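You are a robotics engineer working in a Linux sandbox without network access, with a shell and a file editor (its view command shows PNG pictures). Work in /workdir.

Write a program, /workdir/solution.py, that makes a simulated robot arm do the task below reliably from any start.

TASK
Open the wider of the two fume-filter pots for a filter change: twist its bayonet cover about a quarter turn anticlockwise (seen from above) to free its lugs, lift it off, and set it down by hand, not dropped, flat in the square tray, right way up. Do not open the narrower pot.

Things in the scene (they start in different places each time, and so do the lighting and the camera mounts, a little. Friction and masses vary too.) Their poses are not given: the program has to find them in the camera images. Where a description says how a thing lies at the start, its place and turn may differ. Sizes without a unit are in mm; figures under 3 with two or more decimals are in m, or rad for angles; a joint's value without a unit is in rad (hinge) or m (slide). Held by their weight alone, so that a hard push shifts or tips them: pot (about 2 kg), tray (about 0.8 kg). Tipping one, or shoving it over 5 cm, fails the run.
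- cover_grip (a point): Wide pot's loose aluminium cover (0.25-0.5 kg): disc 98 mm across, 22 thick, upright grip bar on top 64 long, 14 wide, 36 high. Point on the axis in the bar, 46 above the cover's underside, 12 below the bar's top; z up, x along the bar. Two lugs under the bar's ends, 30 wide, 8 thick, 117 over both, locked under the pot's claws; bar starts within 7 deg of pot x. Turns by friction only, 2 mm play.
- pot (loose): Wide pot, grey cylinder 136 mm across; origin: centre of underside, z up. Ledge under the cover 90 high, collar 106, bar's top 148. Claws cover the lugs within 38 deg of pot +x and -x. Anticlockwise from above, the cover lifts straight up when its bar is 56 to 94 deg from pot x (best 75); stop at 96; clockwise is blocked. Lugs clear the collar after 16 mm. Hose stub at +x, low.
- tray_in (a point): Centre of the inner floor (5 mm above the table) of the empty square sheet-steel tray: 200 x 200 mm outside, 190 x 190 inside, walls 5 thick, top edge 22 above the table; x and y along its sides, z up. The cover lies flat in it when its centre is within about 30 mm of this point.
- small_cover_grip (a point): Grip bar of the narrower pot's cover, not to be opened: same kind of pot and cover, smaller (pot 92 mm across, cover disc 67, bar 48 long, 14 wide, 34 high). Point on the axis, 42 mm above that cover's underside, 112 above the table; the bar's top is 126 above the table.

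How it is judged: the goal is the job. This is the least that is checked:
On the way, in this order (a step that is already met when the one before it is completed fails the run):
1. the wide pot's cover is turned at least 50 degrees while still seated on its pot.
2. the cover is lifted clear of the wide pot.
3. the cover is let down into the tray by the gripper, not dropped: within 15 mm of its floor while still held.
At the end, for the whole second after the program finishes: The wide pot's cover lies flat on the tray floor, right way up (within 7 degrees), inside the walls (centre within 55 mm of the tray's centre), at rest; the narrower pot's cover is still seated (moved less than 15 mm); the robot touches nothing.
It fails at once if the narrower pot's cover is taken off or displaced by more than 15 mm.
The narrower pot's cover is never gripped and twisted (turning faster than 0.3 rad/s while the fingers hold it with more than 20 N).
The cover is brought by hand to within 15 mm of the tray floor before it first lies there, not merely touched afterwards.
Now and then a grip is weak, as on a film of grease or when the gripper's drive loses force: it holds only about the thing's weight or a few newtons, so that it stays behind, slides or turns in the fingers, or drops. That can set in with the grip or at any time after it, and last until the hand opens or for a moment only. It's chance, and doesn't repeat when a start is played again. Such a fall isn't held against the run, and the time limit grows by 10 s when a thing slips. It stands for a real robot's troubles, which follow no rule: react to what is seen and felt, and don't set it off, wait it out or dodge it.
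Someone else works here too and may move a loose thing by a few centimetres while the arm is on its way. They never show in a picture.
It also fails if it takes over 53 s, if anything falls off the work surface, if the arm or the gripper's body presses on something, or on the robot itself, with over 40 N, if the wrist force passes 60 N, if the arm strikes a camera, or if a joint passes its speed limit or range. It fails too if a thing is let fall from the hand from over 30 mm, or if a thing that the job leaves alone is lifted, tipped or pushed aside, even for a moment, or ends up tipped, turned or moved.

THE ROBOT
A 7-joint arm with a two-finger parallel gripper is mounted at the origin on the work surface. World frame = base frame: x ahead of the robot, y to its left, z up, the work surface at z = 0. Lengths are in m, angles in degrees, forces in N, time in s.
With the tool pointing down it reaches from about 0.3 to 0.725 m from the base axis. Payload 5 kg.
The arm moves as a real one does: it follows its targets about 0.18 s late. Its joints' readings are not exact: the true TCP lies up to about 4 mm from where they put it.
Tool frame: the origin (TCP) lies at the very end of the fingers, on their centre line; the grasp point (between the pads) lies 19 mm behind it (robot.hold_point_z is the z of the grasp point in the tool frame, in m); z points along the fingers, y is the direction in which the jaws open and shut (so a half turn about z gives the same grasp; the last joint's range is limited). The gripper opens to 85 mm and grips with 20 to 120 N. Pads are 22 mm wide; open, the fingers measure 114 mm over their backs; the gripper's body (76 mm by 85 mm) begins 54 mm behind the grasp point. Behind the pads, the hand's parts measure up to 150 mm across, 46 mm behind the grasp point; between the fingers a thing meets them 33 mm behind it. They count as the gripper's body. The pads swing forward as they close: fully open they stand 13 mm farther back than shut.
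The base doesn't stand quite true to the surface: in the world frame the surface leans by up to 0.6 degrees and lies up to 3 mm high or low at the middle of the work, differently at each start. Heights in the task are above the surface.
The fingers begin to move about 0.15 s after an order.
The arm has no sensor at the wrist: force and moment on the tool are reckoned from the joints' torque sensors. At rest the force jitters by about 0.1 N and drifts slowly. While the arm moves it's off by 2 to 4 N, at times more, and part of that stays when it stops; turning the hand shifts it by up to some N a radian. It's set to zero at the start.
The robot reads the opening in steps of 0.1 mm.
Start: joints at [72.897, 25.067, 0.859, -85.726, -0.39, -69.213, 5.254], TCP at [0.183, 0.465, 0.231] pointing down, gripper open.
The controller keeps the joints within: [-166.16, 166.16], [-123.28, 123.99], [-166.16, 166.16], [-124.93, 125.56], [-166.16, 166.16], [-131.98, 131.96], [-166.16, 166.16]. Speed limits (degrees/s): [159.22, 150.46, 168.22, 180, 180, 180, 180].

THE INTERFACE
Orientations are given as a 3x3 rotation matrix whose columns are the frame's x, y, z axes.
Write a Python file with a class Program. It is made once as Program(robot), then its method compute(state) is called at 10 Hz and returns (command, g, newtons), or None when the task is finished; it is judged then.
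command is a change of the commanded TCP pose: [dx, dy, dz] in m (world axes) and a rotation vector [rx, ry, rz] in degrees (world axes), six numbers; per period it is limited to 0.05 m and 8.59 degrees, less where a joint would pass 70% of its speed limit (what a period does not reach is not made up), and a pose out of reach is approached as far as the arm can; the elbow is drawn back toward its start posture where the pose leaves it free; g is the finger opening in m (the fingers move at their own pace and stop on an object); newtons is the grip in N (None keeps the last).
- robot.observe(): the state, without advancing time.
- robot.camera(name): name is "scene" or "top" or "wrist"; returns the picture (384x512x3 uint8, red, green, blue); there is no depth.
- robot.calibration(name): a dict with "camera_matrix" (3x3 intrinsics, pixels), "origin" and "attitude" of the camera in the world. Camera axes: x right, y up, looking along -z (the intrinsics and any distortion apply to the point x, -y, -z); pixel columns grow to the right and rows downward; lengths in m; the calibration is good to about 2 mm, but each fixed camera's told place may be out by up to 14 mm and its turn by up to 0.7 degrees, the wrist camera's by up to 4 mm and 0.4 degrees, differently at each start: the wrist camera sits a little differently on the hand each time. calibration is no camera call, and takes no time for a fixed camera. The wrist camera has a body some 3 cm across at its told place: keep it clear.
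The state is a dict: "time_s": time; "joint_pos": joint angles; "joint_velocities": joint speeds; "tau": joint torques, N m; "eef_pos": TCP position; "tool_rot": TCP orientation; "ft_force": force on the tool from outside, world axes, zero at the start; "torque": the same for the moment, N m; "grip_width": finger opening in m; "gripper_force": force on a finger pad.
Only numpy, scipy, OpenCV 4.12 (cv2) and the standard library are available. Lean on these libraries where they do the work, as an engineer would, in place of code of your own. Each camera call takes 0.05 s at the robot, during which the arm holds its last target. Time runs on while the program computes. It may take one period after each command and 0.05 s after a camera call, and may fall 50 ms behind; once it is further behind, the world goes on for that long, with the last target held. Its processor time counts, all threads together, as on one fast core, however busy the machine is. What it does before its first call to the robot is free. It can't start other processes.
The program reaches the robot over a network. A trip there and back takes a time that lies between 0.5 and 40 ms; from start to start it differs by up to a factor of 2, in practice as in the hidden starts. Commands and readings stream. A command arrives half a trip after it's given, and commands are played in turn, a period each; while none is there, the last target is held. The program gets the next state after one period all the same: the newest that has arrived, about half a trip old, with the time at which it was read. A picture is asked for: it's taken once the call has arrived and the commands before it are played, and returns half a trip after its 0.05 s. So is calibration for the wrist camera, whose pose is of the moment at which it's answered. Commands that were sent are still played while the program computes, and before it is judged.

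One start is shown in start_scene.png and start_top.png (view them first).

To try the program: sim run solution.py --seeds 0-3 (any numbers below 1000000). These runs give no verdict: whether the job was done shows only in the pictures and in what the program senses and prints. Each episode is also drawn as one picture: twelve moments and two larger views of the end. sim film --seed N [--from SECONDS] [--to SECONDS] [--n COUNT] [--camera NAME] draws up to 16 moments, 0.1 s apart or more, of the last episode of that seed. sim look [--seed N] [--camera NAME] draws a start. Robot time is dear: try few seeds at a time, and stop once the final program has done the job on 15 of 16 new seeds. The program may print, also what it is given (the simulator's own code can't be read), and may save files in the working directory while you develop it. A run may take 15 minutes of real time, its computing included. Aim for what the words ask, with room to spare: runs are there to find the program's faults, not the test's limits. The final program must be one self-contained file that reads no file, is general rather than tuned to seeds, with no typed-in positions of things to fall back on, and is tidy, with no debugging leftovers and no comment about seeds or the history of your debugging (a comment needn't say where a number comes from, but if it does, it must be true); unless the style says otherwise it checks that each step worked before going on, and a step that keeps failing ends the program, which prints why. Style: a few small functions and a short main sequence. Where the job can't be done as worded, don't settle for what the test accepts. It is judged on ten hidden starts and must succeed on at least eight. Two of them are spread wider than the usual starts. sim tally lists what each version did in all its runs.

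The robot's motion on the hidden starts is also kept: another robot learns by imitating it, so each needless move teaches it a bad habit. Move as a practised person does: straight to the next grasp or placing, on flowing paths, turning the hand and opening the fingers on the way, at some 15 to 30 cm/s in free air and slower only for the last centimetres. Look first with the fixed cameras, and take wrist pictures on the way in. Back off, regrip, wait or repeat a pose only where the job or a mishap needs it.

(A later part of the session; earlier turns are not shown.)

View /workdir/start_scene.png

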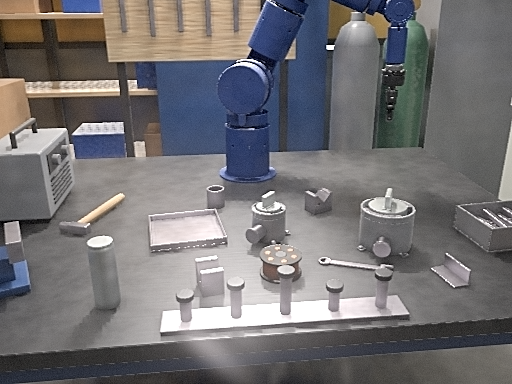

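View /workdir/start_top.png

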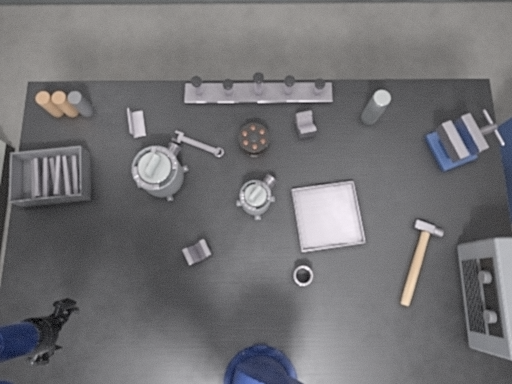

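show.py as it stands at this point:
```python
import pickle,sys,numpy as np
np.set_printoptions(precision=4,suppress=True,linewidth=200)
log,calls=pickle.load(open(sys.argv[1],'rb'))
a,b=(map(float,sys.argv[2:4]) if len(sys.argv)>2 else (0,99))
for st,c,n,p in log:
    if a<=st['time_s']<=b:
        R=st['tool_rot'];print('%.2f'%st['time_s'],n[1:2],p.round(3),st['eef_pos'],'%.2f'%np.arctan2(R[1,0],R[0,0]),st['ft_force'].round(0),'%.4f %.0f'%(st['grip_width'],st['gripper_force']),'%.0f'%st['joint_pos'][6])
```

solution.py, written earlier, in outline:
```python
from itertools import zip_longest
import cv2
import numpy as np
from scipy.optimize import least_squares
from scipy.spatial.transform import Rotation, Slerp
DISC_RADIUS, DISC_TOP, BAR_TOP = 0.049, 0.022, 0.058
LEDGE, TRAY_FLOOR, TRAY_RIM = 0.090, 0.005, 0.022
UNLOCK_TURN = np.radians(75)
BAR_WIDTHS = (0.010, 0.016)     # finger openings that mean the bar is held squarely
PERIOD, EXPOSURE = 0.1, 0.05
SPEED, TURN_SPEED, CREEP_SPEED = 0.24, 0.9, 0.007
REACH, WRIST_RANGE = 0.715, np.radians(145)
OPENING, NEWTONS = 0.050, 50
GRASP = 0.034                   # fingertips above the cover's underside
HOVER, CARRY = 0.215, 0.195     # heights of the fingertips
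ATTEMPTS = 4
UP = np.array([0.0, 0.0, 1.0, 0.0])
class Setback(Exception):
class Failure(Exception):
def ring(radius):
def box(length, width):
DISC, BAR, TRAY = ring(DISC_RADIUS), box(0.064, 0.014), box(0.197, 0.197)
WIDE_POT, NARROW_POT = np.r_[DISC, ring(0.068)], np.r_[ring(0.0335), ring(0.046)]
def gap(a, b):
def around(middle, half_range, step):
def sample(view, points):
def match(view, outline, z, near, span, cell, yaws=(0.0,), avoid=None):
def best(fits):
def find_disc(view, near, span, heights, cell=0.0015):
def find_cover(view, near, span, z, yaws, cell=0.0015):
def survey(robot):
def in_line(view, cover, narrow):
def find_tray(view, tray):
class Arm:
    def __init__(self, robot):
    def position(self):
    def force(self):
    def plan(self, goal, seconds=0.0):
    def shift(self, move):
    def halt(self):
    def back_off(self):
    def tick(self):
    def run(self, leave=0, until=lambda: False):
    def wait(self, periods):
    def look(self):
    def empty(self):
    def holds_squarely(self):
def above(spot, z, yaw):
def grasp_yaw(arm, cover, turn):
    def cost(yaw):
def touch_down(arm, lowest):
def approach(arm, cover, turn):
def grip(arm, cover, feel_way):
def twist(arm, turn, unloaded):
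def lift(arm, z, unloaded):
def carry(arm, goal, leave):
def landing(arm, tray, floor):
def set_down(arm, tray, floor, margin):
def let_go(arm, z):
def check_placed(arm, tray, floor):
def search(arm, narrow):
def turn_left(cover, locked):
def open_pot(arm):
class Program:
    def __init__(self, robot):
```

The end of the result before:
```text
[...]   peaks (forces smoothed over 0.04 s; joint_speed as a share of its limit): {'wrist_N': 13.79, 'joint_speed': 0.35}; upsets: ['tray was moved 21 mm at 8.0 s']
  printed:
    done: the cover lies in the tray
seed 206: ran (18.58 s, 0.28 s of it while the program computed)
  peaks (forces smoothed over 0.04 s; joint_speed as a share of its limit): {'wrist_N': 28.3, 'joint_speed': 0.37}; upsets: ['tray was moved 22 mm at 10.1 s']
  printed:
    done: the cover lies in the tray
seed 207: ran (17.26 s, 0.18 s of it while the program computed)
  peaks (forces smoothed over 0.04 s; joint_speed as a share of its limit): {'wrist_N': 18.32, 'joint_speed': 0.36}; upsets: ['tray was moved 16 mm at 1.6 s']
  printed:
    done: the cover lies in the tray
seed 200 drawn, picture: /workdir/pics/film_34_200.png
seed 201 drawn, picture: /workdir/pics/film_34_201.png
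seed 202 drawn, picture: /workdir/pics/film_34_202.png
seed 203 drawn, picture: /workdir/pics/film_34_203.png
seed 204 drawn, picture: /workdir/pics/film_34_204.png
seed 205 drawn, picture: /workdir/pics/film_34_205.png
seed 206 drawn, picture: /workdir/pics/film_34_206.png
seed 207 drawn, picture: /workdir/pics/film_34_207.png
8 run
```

```bash
cd /workdir; cat > f0.py <<'E'
N={}
def fault(s,st,names,c):
    p=names[1] if len(names)>1 else ''
    if p!=N.get('last'): print('%.1f'%st['time_s'],p)
    N['last']=p
    return c
E
cat solution.py wrap.py f0.py > dev.py; sim run dev.py --seeds 202-203 | tee o.txt; f=$(grep -o 'd/r_.*pkl' o.txt | head -1); python3 show.py $f | awk '/grip|twist|lift|set_down|let_go/'
```

View /workdir/pics/film_34_201.png

```text
seed 202: ran (16.36 s, 0.19 s of it while the program computed)
  peaks (forces smoothed over 0.04 s; joint_speed as a share of its limit): {'wrist_N': 53.86, 'joint_speed': 0.38}
  printed:
    survey [ 0.605  -0.365   0.09    0.2443] [0.515 0.035 0.09  0.   ] [0.455  0.23   0.022  0.1571]
    0.0 approach
    4.3 find_cover ('0.76', array([ 0.5961, -0.3611,  0.0849,  0.2443]))
    4.9 find_cover ('0.74', array([ 0.5955, -0.3609,  0.0855,  0.2793]))
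    4.9 grip
    6.1 twist
    7.7 lift
    8.3 carry
    11.0 find_tray [0.443  0.242  0.022  0.1047]
    11.0 set_down
    11.6 find_tray [0.443  0.242  0.022  0.1571]
    touch None start 0.0479 lowest 0.0204 at 0.0362
    14.0 let_go
    14.8 check_placed
    15.0 find_cover ('0.81', array([ 0.4428,  0.2417, -0.0017,  1.5882]))
    15.0 find_tray [0.443  0.242  0.022  0.1571]
    done: the cover lies in the tray
    /workdir/d/r_24798207472.pkl
seed 203: ran (19.08 s, 0.19 s of it while the program computed)
  peaks (forces smoothed over 0.04 s; joint_speed as a share of its limit): {'wrist_N': 17.97, 'joint_speed': 0.35}; upsets: ['tray was moved 23 mm at 10.2 s']
  printed:
    survey [ 0.42   -0.2275  0.09   -0.384 ] [0.535 0.035 0.09  0.   ] [ 0.605   0.225   0.022  -0.2094]
    0.0 approach
    3.5 find_cover ('0.77', array([ 0.4222, -0.2497,  0.0868, -0.4363]))
    4.1 find_cover ('0.68', array([ 0.421 , -0.249 ,  0.0851, -0.4363]))
    4.1 grip
    5.3 twist
    6.9 lift
    7.5 carry
    9.8 find_tray [ 0.613   0.205   0.022  -0.2094]
    9.8 set_down
    10.5 find_tray [ 0.601   0.221   0.022  -0.2094]
    touch None start 0.0682 lowest 0.0210 at 0.0319
    16.6 let_go
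    17.5 check_placed
    17.7 find_cover ('0.73', array([ 0.6028,  0.2209, -0.0023,  0.8727]))
    17.7 find_tray [ 0.601   0.221   0.022  -0.2094]
    done: the cover lies in the tray
    /workdir/d/r_24805211227.pkl
seed 202 drawn, picture: /workdir/pics/film_36_202.png
seed 203 drawn, picture: /workdir/pics/film_36_203.png
2 run
4.92 ['grip'] [ 0.596 -0.361  0.158  0.247] [ 0.5998 -0.36    0.1799] 0.25 [ 1.  1. -1.] 0.0500 0 -40
5.08 ['grip'] [ 0.596 -0.361  0.15   0.253] [ 0.596  -0.359   0.1656] 0.25 [ 0.  0. -2.] 0.0500 0 -40
5.18 ['grip'] [ 0.596 -0.361  0.139  0.262] [ 0.5966 -0.3598  0.1608] 0.25 [ 0.  1. -0.] 0.0500 0 -40
5.28 ['grip'] [ 0.596 -0.361  0.129  0.27 ] [ 0.5966 -0.3604  0.155 ] 0.25 [-1.  0.  0.] 0.0500 0 -40
5.38 ['grip'] [ 0.596 -0.361  0.121  0.277] [ 0.596  -0.361   0.1475] 0.25 [ 0.  2. -0.] 0.0500 0 -40
5.48 ['grip'] [ 0.596 -0.361  0.118  0.279] [ 0.5956 -0.3618  0.1402] 0.26 [ 1.  2. -0.] 0.0500 0 -41
5.58 ['grip'] [ 0.596 -0.361  0.121  0.279] [ 0.595  -0.3635  0.1337] 0.27 [0. 1. 0.] 0.0500 0 -41
5.68 ['grip'] [ 0.596 -0.361  0.121  0.279] [ 0.5954 -0.3623  0.1263] 0.27 [0. 2. 0.] 0.0500 0 -41
5.78 ['grip'] [ 0.596 -0.361  0.121  0.279] [ 0.5954 -0.3606  0.1218] 0.28 [0. 1. 0.] 0.0453 0 -41
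5.88 ['grip'] [ 0.596 -0.361  0.121  0.279] [ 0.5959 -0.3606  0.121 ] 0.28 [0. 0. 0.] 0.0305 0 -41
5.98 ['grip'] [ 0.596 -0.361  0.121  0.279] [ 0.5957 -0.3608  0.1203] 0.28 [ 2. -3.  3.] 0.0155 0 -41
6.08 ['twist'] [ 0.595 -0.361  0.122  0.296] [ 0.5958 -0.3611  0.1202] 0.28 [-7.  9. 45.] 0.0132 54 -41
6.18 ['twist'] [ 0.595 -0.361  0.123  0.343] [ 0.5961 -0.3615  0.1202] 0.28 [-8. 11. 54.] 0.0132 56 -41
6.28 ['twist'] [ 0.595 -0.361  0.124  0.415] [ 0.5962 -0.3617  0.1202] 0.29 [-2.  6. 44.] 0.0132 55 -41
6.38 ['twist'] [ 0.595 -0.361  0.125  0.509] [ 0.5959 -0.3618  0.1202] 0.32 [ 3. -0. 30.] 0.0132 53 -43
6.48 ['twist'] [ 0.595 -0.361  0.125  0.619] [ 0.5955 -0.3617  0.1202] 0.37 [ 1.  0. 23.] 0.0132 52 -45
6.58 ['twist'] [ 0.595 -0.361  0.126  0.74 ] [ 0.5953 -0.3614  0.1202] 0.44 [ 1.  0. 15.] 0.0132 51 -49
6.68 ['twist'] [ 0.595 -0.361  0.126  0.868] [ 0.5953 -0.361   0.1202] 0.54 [-0.  1.  7.] 0.0132 49 -54
6.78 ['twist'] [ 0.595 -0.361  0.126  0.999] [ 0.5953 -0.3605  0.1202] 0.65 [0. 2. 4.] 0.0132 49 -60
6.88 ['twist'] [ 0.595 -0.361  0.126  1.127] [ 0.5952 -0.3603  0.1202] 0.77 [ 3. -1. -3.] 0.0132 49 -67
6.98 ['twist'] [ 0.595 -0.361  0.126  1.249] [ 0.5951 -0.36    0.1202] 0.90 [ 3. -1. -3.] 0.0132 49 -73
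7.08 ['twist'] [ 0.595 -0.361  0.126  1.359] [ 0.5949 -0.3599  0.1202] 1.03 [ 3. -1. -4.] 0.0132 49 -80
7.18 ['twist'] [ 0.595 -0.361  0.126  1.452] [ 0.5947 -0.3598  0.1203] 1.15 [ 3. -2. -3.] 0.0132 49 -87
7.28 ['twist'] [ 0.595 -0.361  0.126  1.525] [ 0.5946 -0.3597  0.1203] 1.27 [ 4. -3. -3.] 0.0132 49 -93
7.38 ['twist'] [ 0.595 -0.361  0.126  1.572] [ 0.5946 -0.3596  0.1204] 1.37 [ 3. -2. -3.] 0.0132 49 -99
7.48 ['twist'] [ 0.595 -0.361  0.126  1.588] [ 0.5945 -0.3597  0.1204] 1.46 [ 3. -2. -4.] 0.0132 49 -103
7.58 ['twist'] [ 0.595 -0.361  0.126  1.588] [ 0.5945 -0.3596  0.1204] 1.52 [ 3. -2. -5.] 0.0132 49 -107
7.68 ['lift'] [ 0.595 -0.361  0.128  1.588] [ 0.5946 -0.3594  0.1205] 1.56 [ 3. -2. -5.] 0.0132 49 -109
7.78 ['lift'] [ 0.595 -0.361  0.135  1.588] [ 0.5947 -0.3595  0.121 ] 1.58 [-0. -1. -5.] 0.0132 49 -110
7.88 ['lift'] [ 0.595 -0.361  0.144  1.588] [ 0.5952 -0.3598  0.1229] 1.59 [-2. -0. -4.] 0.0132 49 -110
7.98 ['lift'] [ 0.595 -0.361  0.155  1.588] [ 0.5949 -0.36    0.127 ] 1.59 [-2.  0. -4.] 0.0132 49 -111
8.08 ['lift'] [ 0.595 -0.361  0.166  1.588] [ 0.5943 -0.3612  0.1359] 1.59 [-3.  1. -4.] 0.0132 49 -111
8.18 ['lift'] [ 0.595 -0.361  0.177  1.588] [ 0.5949 -0.3619  0.1471] 1.59 [-4.  1. -5.] 0.0132 49 -111
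10.98 ['set_down'] [0.455 0.228 0.191 1.588] [0.4605 0.2016 0.201 ] 1.59 [-2.  2. -4.] 0.0132 49 -59
11.14 ['set_down'] [0.454 0.231 0.18  1.588] [0.4575 0.2188 0.1986] 1.59 [-2.  1. -3.] 0.0132 49 -57
11.24 ['set_down'] [0.452 0.233 0.163 1.588] [0.4552 0.2238 0.1948] 1.59 [-2. -0. -3.] 0.0132 49 -56
11.34 ['set_down'] [0.451 0.234 0.143 1.588] [0.455  0.2307 0.1891] 1.59 [-2.  0. -2.] 0.0132 49 -56
11.44 ['set_down'] [0.449 0.236 0.121 1.588] [0.4551 0.237  0.1772] 1.59 [-2.  1. -3.] 0.0132 49 -55
11.54 ['set_down'] [0.447 0.238 0.099 1.588] [0.4527 0.2379 0.1597] 1.59 [-2.  1. -3.] 0.0132 49 -55
11.64 ['set_down'] [0.446 0.239 0.079 1.588] [0.451  0.2391 0.1396] 1.59 [-1.  1. -1.] 0.0132 49 -55
11.80 ['set_down'] [0.444 0.241 0.063 1.588] [0.4469 0.2406 0.1082] 1.59 [-3. -0. -3.] 0.0132 49 -54
11.90 ['set_down'] [0.443 0.242 0.052 1.588] [0.4466 0.2426 0.0935] 1.59 [-3.  1. -4.] 0.0132 49 -54
12.00 ['set_down'] [0.443 0.242 0.047 1.588] [0.4457 0.2443 0.0778] 1.59 [-0.  1. -2.] 0.0132 49 -54
12.10 ['set_down'] [0.443 0.242 0.047 1.588] [0.4436 0.2447 0.063 ] 1.59 [-1. -0. -5.] 0.0132 49 -54
12.20 ['set_down'] [0.443 0.242 0.046 1.588] [0.4426 0.2443 0.0527] 1.59 [-2.  3. -3.] 0.0132 49 -54
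12.30 ['set_down'] [0.443 0.242 0.045 1.588] [0.4429 0.2428 0.0485] 1.59 [-2.  2. -2.] 0.0132 49 -54
12.40 ['set_down'] [0.443 0.242 0.044 1.588] [0.4442 0.2422 0.048 ] 1.59 [-2.  1. -3.] 0.0132 49 -54
12.50 ['set_down'] [0.443 0.242 0.044 1.588] [0.4442 0.2425 0.0476] 1.59 [-2.  1. -3.] 0.0132 49 -54
12.60 ['set_down'] [0.443 0.242 0.043 1.588] [0.4437 0.2424 0.0465] 1.59 [-2.  2. -3.] 0.0132 49 -54
12.70 ['set_down'] [0.443 0.242 0.042 1.588] [0.4429 0.242  0.0451] 1.59 [-0.  1. -3.] 0.0132 49 -54
12.80 ['set_down'] [0.443 0.242 0.042 1.588] [0.4423 0.2417 0.0438] 1.59 [-1.  2. -3.] 0.0132 49 -54
12.90 ['set_down'] [0.443 0.242 0.041 1.588] [0.4418 0.2414 0.0428] 1.59 [-1.  2. -3.] 0.0132 49 -55
13.00 ['set_down'] [0.443 0.242 0.04  1.588] [0.4414 0.2412 0.0419] 1.59 [-1.  2. -2.] 0.0132 49 -55
13.10 ['set_down'] [0.443 0.242 0.04  1.588] [0.4411 0.241  0.0411] 1.59 [-2.  2. -3.] 0.0132 49 -55
13.20 ['set_down'] [0.443 0.242 0.039 1.588] [0.4419 0.2415 0.0408] 1.59 [-2.  2. -2.] 0.0132 49 -55
13.30 ['set_down'] [0.443 0.242 0.038 1.588] [0.4427 0.242  0.0404] 1.59 [-2.  2. -2.] 0.0132 49 -55
13.40 ['set_down'] [0.443 0.242 0.037 1.588] [0.4428 0.2421 0.0397] 1.59 [-2.  3. -3.] 0.0132 49 -55
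13.50 ['set_down'] [0.443 0.242 0.037 1.588] [0.4429 0.2421 0.0391] 1.59 [-2.  3. -3.] 0.0132 49 -55
13.60 ['set_down'] [0.443 0.242 0.036 1.588] [0.443  0.2422 0.0384] 1.59 [-2.  3. -3.] 0.0132 49 -55
13.70 ['set_down'] [0.443 0.242 0.035 1.588] [0.4431 0.2423 0.0378] 1.59 [-2.  3. -3.] 0.0132 49 -55
13.80 ['set_down'] [0.443 0.242 0.035 1.588] [0.4431 0.2423 0.0371] 1.59 [-2.  2. -3.] 0.0132 49 -56
13.90 ['set_down'] [0.443 0.242 0.034 1.588] [0.4431 0.2423 0.0364] 1.59 [-2.  2. -1.] 0.0132 49 -56
14.00 ['let_go'] [0.443 0.242 0.037 1.588] [0.4434 0.2423 0.0362] 1.59 [-6.  1. 19.] 0.0132 52 -56
14.10 ['let_go'] [0.443 0.242 0.037 1.588] [0.4435 0.2423 0.0362] 1.59 [-9.  0. 31.] 0.0132 54 -56
14.20 ['let_go'] [0.443 0.242 0.037 1.588] [0.4436 0.2424 0.0363] 1.59 [-2.  1.  1.] 0.0179 0 -56
14.30 ['let_go'] [0.443 0.242 0.042 1.588] [0.4437 0.2427 0.0365] 1.59 [-2.  1.  1.] 0.0328 0 -56
14.40 ['let_go'] [0.443 0.242 0.056 1.588] [0.444  0.2429 0.0368] 1.59 [-2.  1.  1.] 0.0476 0 -56
14.50 ['let_go'] [0.443 0.242 0.074 1.588] [0.4436 0.2426 0.0373] 1.59 [-2.  1.  0.] 0.0500 0 -56
14.60 ['let_go'] [0.443 0.242 0.094 1.588] [0.441  0.241  0.0429] 1.59 [-1. -1. -2.] 0.0500 0 -56
14.70 ['let_go'] [0.443 0.242 0.112 1.588] [0.4416 0.2413 0.0578] 1.59 [-3.  1. -2.] 0.0500 0 -56
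```

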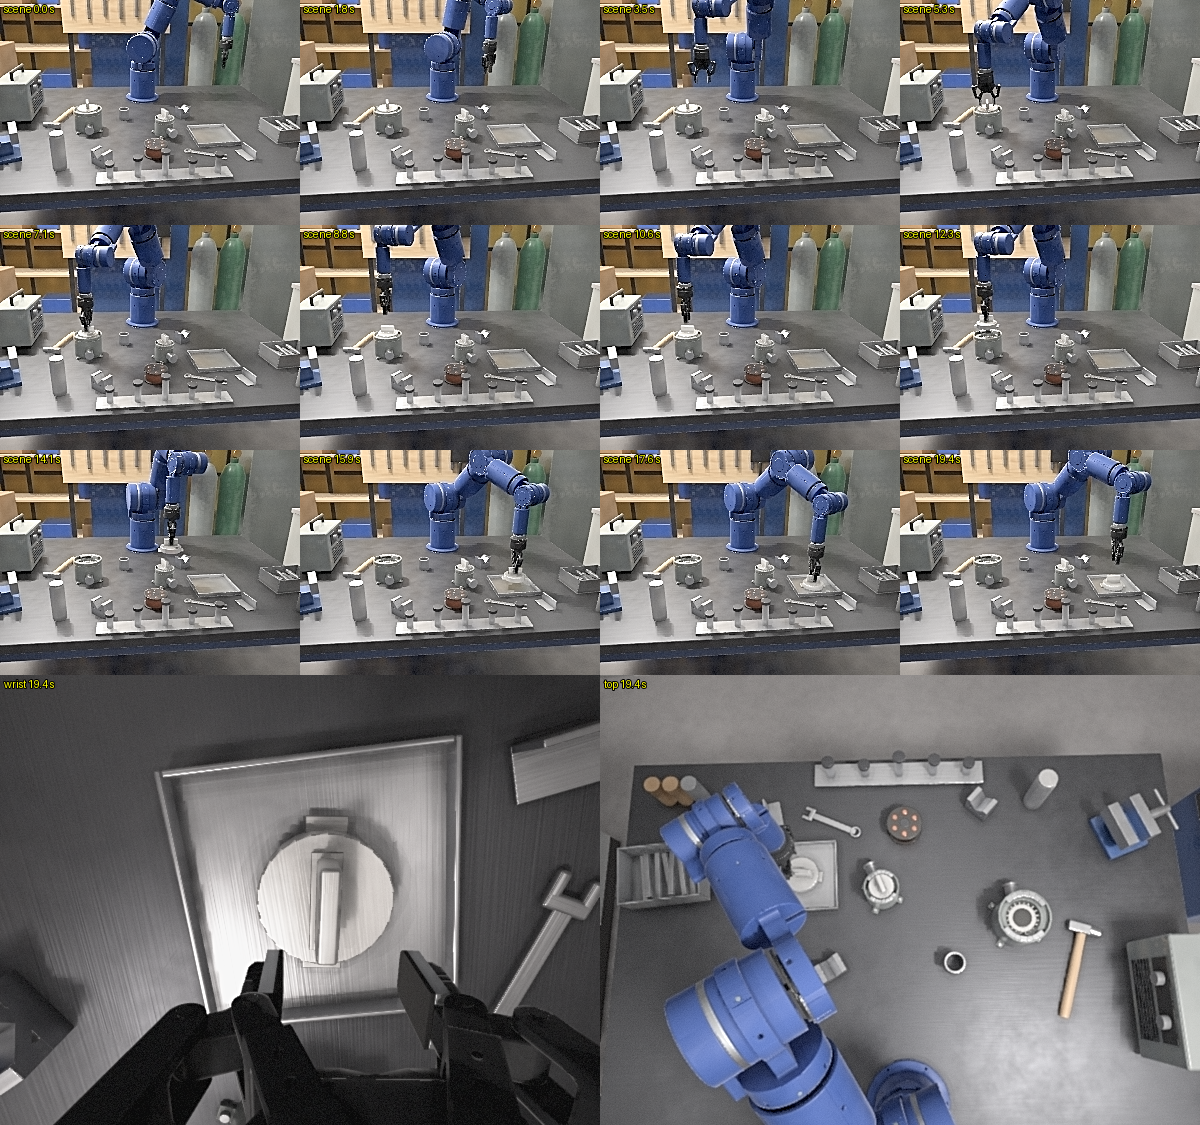

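```bash
cd /workdir; cat > t5.py <<'E'
from solution import *; import pickle,glob,vis
np.set_printoptions(precision=4,suppress=True,linewidth=200)
o=[]
for f in sorted(glob.glob('d/r_*')):
    log,calls=pickle.load(open(f,'rb'))
    for n,t,a,r in calls:
        if n=='find_disc' and len(a[3])>1:
            view,tcp=a[0],a[1]
            sc=[match(view,DISC,z+DISC_TOP,tcp,.012,.002)[0] for z in a[3]]
            print(f[-10:-4],'%.1f'%t,np.round(sc,2),tcp-r[1])
            if '24805211227' in f:
                im=cv2.resize(view[0][...,::-1],None,fx=2,fy=2); vis.draw(im,view[1],DISC,r[1][2]+.022,[0,*r[1][:2],0],2); o.append(im)
cv2.imwrite('m.png',np.hstack(o))
E
python3 t5.py
```

View /workdir/m.png

```text
998785 10.7 [0.48 0.33 0.33 0.33] [-0.0014  0.0002  0.0309]
998785 11.2 [0.46 0.32 0.31 0.35] [-0.0013  0.0003  0.0312]
914308 7.3 [0.41 0.37 0.38 0.4 ] [-0.0003  0.001   0.033 ]
914308 7.9 [0.44 0.4  0.26 0.34] [-0.0004  0.0011  0.0329]
127041 8.4 [0.42 0.3  0.3  0.38] [-0.0018  0.0005  0.0318]
127041 9.0 [0.44 0.3  0.3  0.36] [-0.0017  0.0008  0.0321]
063266 7.9 [0.47 0.36 0.37 0.32] [-0.0023  0.      0.0304]
063266 8.5 [0.48 0.36 0.36 0.3 ] [-0.0024  0.0003  0.0306]
837038 10.6 [0.51 0.33 0.33 0.35] [-0.0016  0.0001  0.0312]
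837038 11.2 [0.49 0.33 0.32 0.38] [-0.0015  0.0003  0.0314]
441246 8.2 [0.46 0.38 0.4  0.36] [-0.0003 -0.0004  0.0316]
441246 8.8 [0.43 0.36 0.37 0.38] [-0.0001 -0.0002  0.0324]
554108 9.1 [0.52 0.4  0.39 0.36] [-0.0018  0.0007  0.0312]
554108 9.8 [0.49 0.4  0.36 0.33] [-0.0017  0.0008  0.0313]
132896 7.9 [0.48 0.42 0.37 0.41] [-0.0029 -0.0007  0.0327]
132896 8.6 [0.46 0.4  0.35 0.34] [-0.003  -0.0003  0.0332]
090441 8.9 [0.41 0.36 0.37 0.29] [0.0002 0.0005 0.0323]
090441 9.6 [0.45 0.31 0.32 0.28] [0.0001 0.0005 0.0328]
535223 7.9 [0.45 0.42 0.38 0.38] [ 0.0015 -0.0013  0.0312]
535223 8.6 [0.44 0.42 0.36 0.35] [ 0.0016 -0.0012  0.0316]
618106 8.8 [0.46 0.31 0.31 0.33] [-0.0006  0.0026  0.0292]
618106 9.5 [0.42 0.32 0.29 0.3 ] [-0.0003  0.0027  0.0298]
144920 15.5 [0.53 0.54 0.45 0.37] [-0.0018  0.0014  0.0364]
144920 16.1 [0.51 0.53 0.44 0.38] [-0.0016  0.0016  0.0367]
316013 11.0 [0.41 0.33 0.32 0.23] [-0.0027  0.0004  0.0319]
316013 11.7 [0.37 0.42 0.25 0.22] [-0.0021  0.0003  0.04  ]
316013 18.3 [0.38 0.34 0.26 0.2 ] [-0.0025  0.0013  0.0377]
316013 18.6 [0.35 0.37 0.27 0.22] [-0.003   0.0009  0.0375]
817212 9.2 [0.31 0.4  0.53 0.4 ] [ 0.0033 -0.0008  0.0519]
817212 9.7 [0.23 0.35 0.46 0.4 ] [ 0.0034 -0.0009  0.0521]
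207472 11.0 [0.5  0.46 0.33 0.29] [0.0003 0.0003 0.0356]
207472 11.6 [0.5  0.45 0.34 0.32] [0.0005 0.0008 0.0364]
211227 9.8 [0.42 0.27 0.3  0.34] [-0.0015  0.0008  0.03  ]
211227 10.5 [0.34 0.29 0.33 0.38] [0.0046 0.004  0.0605]
```

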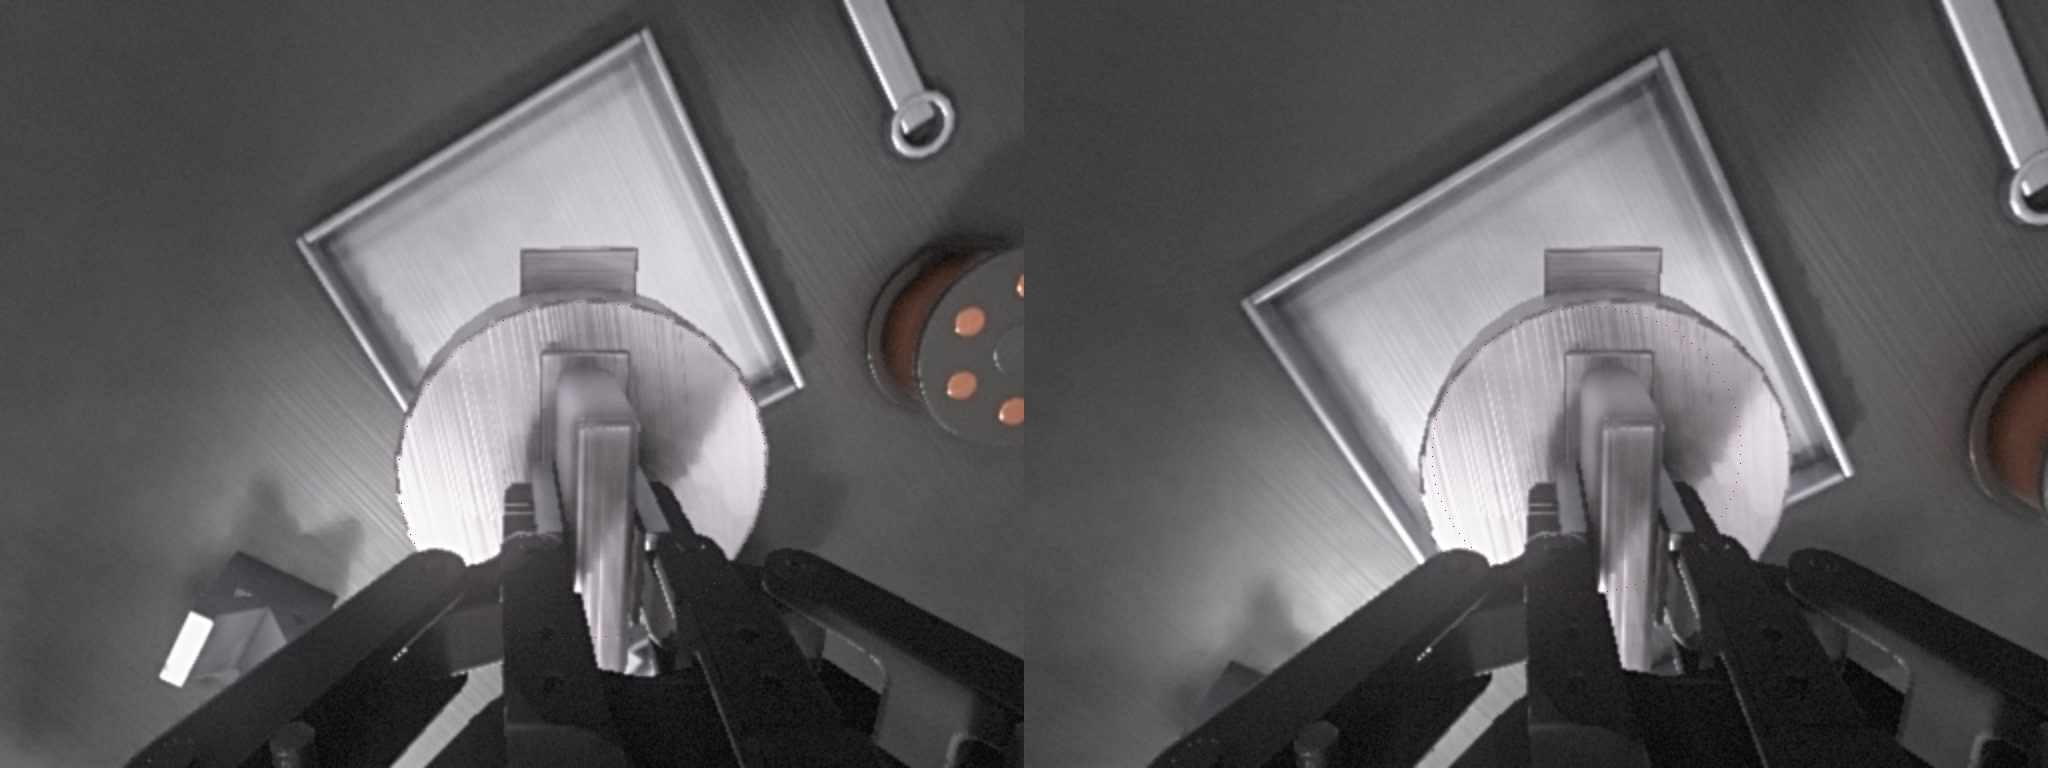

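```bash
cd /workdir; cat > t5.py <<'E'
from solution import *; import pickle,glob,vis,time
np.set_printoptions(precision=2,suppress=True,linewidth=200)
ARC=DISC[DISC[:,0]>-0.012]
for f in sorted(glob.glob('d/r_*')):
    log,calls=pickle.load(open(f,'rb'))
    for n,t,a,r in calls:
        if n=='find_disc' and len(a[3])>1:
            view,tcp=a[0],a[1]; yaw=[l[3][3] for l in log if l[0]['time_s']==t][0]
            H=np.arange(.028,.059,.003); t0=time.process_time()
            sc=np.array([match(view,ARC,tcp[2]-h+DISC_TOP,tcp,.005,.001,[yaw])[0] for h in H])
            print(f[-10:-4],'%.1f'%t,sc,'%.3f %.4f'%(H[sc.argmax()],tcp[2]-r[1][2]),'%.3f'%(time.process_time()-t0))
E
python3 t5.py
```

```text
998785 10.7 [0.87 0.89 0.89 0.76 0.68 0.61 0.58 0.56 0.53 0.52 0.5 ] 0.031 0.0309 0.071
998785 11.2 [0.87 0.88 0.87 0.79 0.68 0.63 0.57 0.53 0.5  0.46 0.46] 0.031 0.0312 0.064
914308 7.3 [0.66 0.83 0.84 0.79 0.69 0.65 0.58 0.57 0.57 0.57 0.57] 0.034 0.0330 0.068
914308 7.9 [0.75 0.88 0.83 0.74 0.71 0.62 0.58 0.56 0.53 0.53 0.54] 0.031 0.0329 0.070
127041 8.4 [0.78 0.86 0.82 0.76 0.71 0.68 0.61 0.63 0.59 0.58 0.6 ] 0.031 0.0318 0.052
127041 9.0 [0.73 0.76 0.81 0.77 0.71 0.69 0.61 0.62 0.59 0.54 0.56] 0.034 0.0321 0.051
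063266 7.9 [0.77 0.82 0.8  0.77 0.72 0.63 0.62 0.6  0.6  0.59 0.56] 0.031 0.0304 0.066
063266 8.5 [0.71 0.72 0.75 0.68 0.63 0.63 0.56 0.59 0.5  0.54 0.5 ] 0.034 0.0306 0.070
837038 10.6 [0.87 0.92 0.88 0.76 0.69 0.66 0.57 0.55 0.54 0.56 0.49] 0.031 0.0312 0.053
837038 11.2 [0.84 0.88 0.85 0.76 0.68 0.64 0.57 0.55 0.48 0.5  0.46] 0.031 0.0314 0.051
441246 8.2 [0.78 0.8  0.78 0.71 0.64 0.59 0.56 0.52 0.54 0.51 0.48] 0.031 0.0316 0.065
441246 8.8 [0.65 0.8  0.76 0.7  0.62 0.53 0.51 0.49 0.49 0.47 0.44] 0.031 0.0324 0.061
554108 9.1 [0.76 0.85 0.8  0.7  0.64 0.65 0.62 0.59 0.6  0.59 0.58] 0.031 0.0312 0.054
554108 9.8 [0.71 0.79 0.8  0.69 0.65 0.63 0.62 0.63 0.55 0.56 0.54] 0.034 0.0313 0.052
132896 7.9 [0.69 0.81 0.79 0.74 0.7  0.67 0.67 0.67 0.6  0.6  0.59] 0.031 0.0327 0.070
132896 8.6 [0.71 0.79 0.8  0.72 0.7  0.64 0.65 0.67 0.6  0.57 0.57] 0.034 0.0332 0.060
090441 8.9 [0.6  0.72 0.73 0.63 0.61 0.58 0.56 0.5  0.5  0.52 0.52] 0.034 0.0323 0.049
090441 9.6 [0.51 0.62 0.68 0.63 0.58 0.5  0.46 0.47 0.45 0.44 0.45] 0.034 0.0328 0.054
535223 7.9 [0.8  0.84 0.79 0.74 0.62 0.6  0.58 0.56 0.53 0.52 0.52] 0.031 0.0312 0.069
535223 8.6 [0.7  0.82 0.78 0.71 0.61 0.58 0.63 0.65 0.56 0.56 0.53] 0.031 0.0316 0.061
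618106 8.8 [0.74 0.75 0.77 0.71 0.64 0.57 0.57 0.5  0.49 0.5  0.47] 0.034 0.0292 0.050
618106 9.5 [0.7  0.79 0.7  0.63 0.6  0.6  0.53 0.5  0.51 0.5  0.49] 0.031 0.0298 0.053
144920 15.5 [0.72 0.75 0.85 0.89 0.82 0.72 0.63 0.68 0.68 0.61 0.59] 0.037 0.0364 0.055
144920 16.1 [0.62 0.7  0.81 0.89 0.8  0.73 0.63 0.65 0.63 0.63 0.58] 0.037 0.0367 0.052
316013 11.0 [0.69 0.74 0.74 0.64 0.61 0.61 0.57 0.57 0.54 0.53 0.49] 0.034 0.0319 0.054
316013 11.7 [0.5  0.59 0.65 0.72 0.77 0.72 0.69 0.66 0.53 0.48 0.5 ] 0.040 0.0400 0.052
316013 18.3 [0.52 0.56 0.66 0.71 0.68 0.61 0.58 0.49 0.47 0.45 0.41] 0.037 0.0377 0.053
316013 18.6 [0.5  0.62 0.7  0.72 0.7  0.63 0.55 0.51 0.48 0.44 0.41] 0.037 0.0375 0.050
817212 9.2 [0.42 0.44 0.46 0.5  0.6  0.62 0.67 0.72 0.75 0.75 0.69] 0.055 0.0519 0.054
817212 9.7 [0.31 0.37 0.39 0.45 0.48 0.51 0.59 0.65 0.7  0.72 0.71] 0.055 0.0521 0.054
207472 11.0 [0.62 0.72 0.79 0.81 0.75 0.67 0.63 0.59 0.62 0.53 0.56] 0.037 0.0356 0.055
207472 11.6 [0.72 0.75 0.75 0.79 0.76 0.71 0.63 0.61 0.59 0.56 0.52] 0.037 0.0364 0.054
211227 9.8 [0.87 0.91 0.83 0.68 0.65 0.61 0.59 0.56 0.56 0.56 0.54] 0.031 0.0300 0.056
211227 10.5 [0.77 0.88 0.84 0.7  0.64 0.61 0.61 0.58 0.57 0.58 0.57] 0.031 0.0605 0.056
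```

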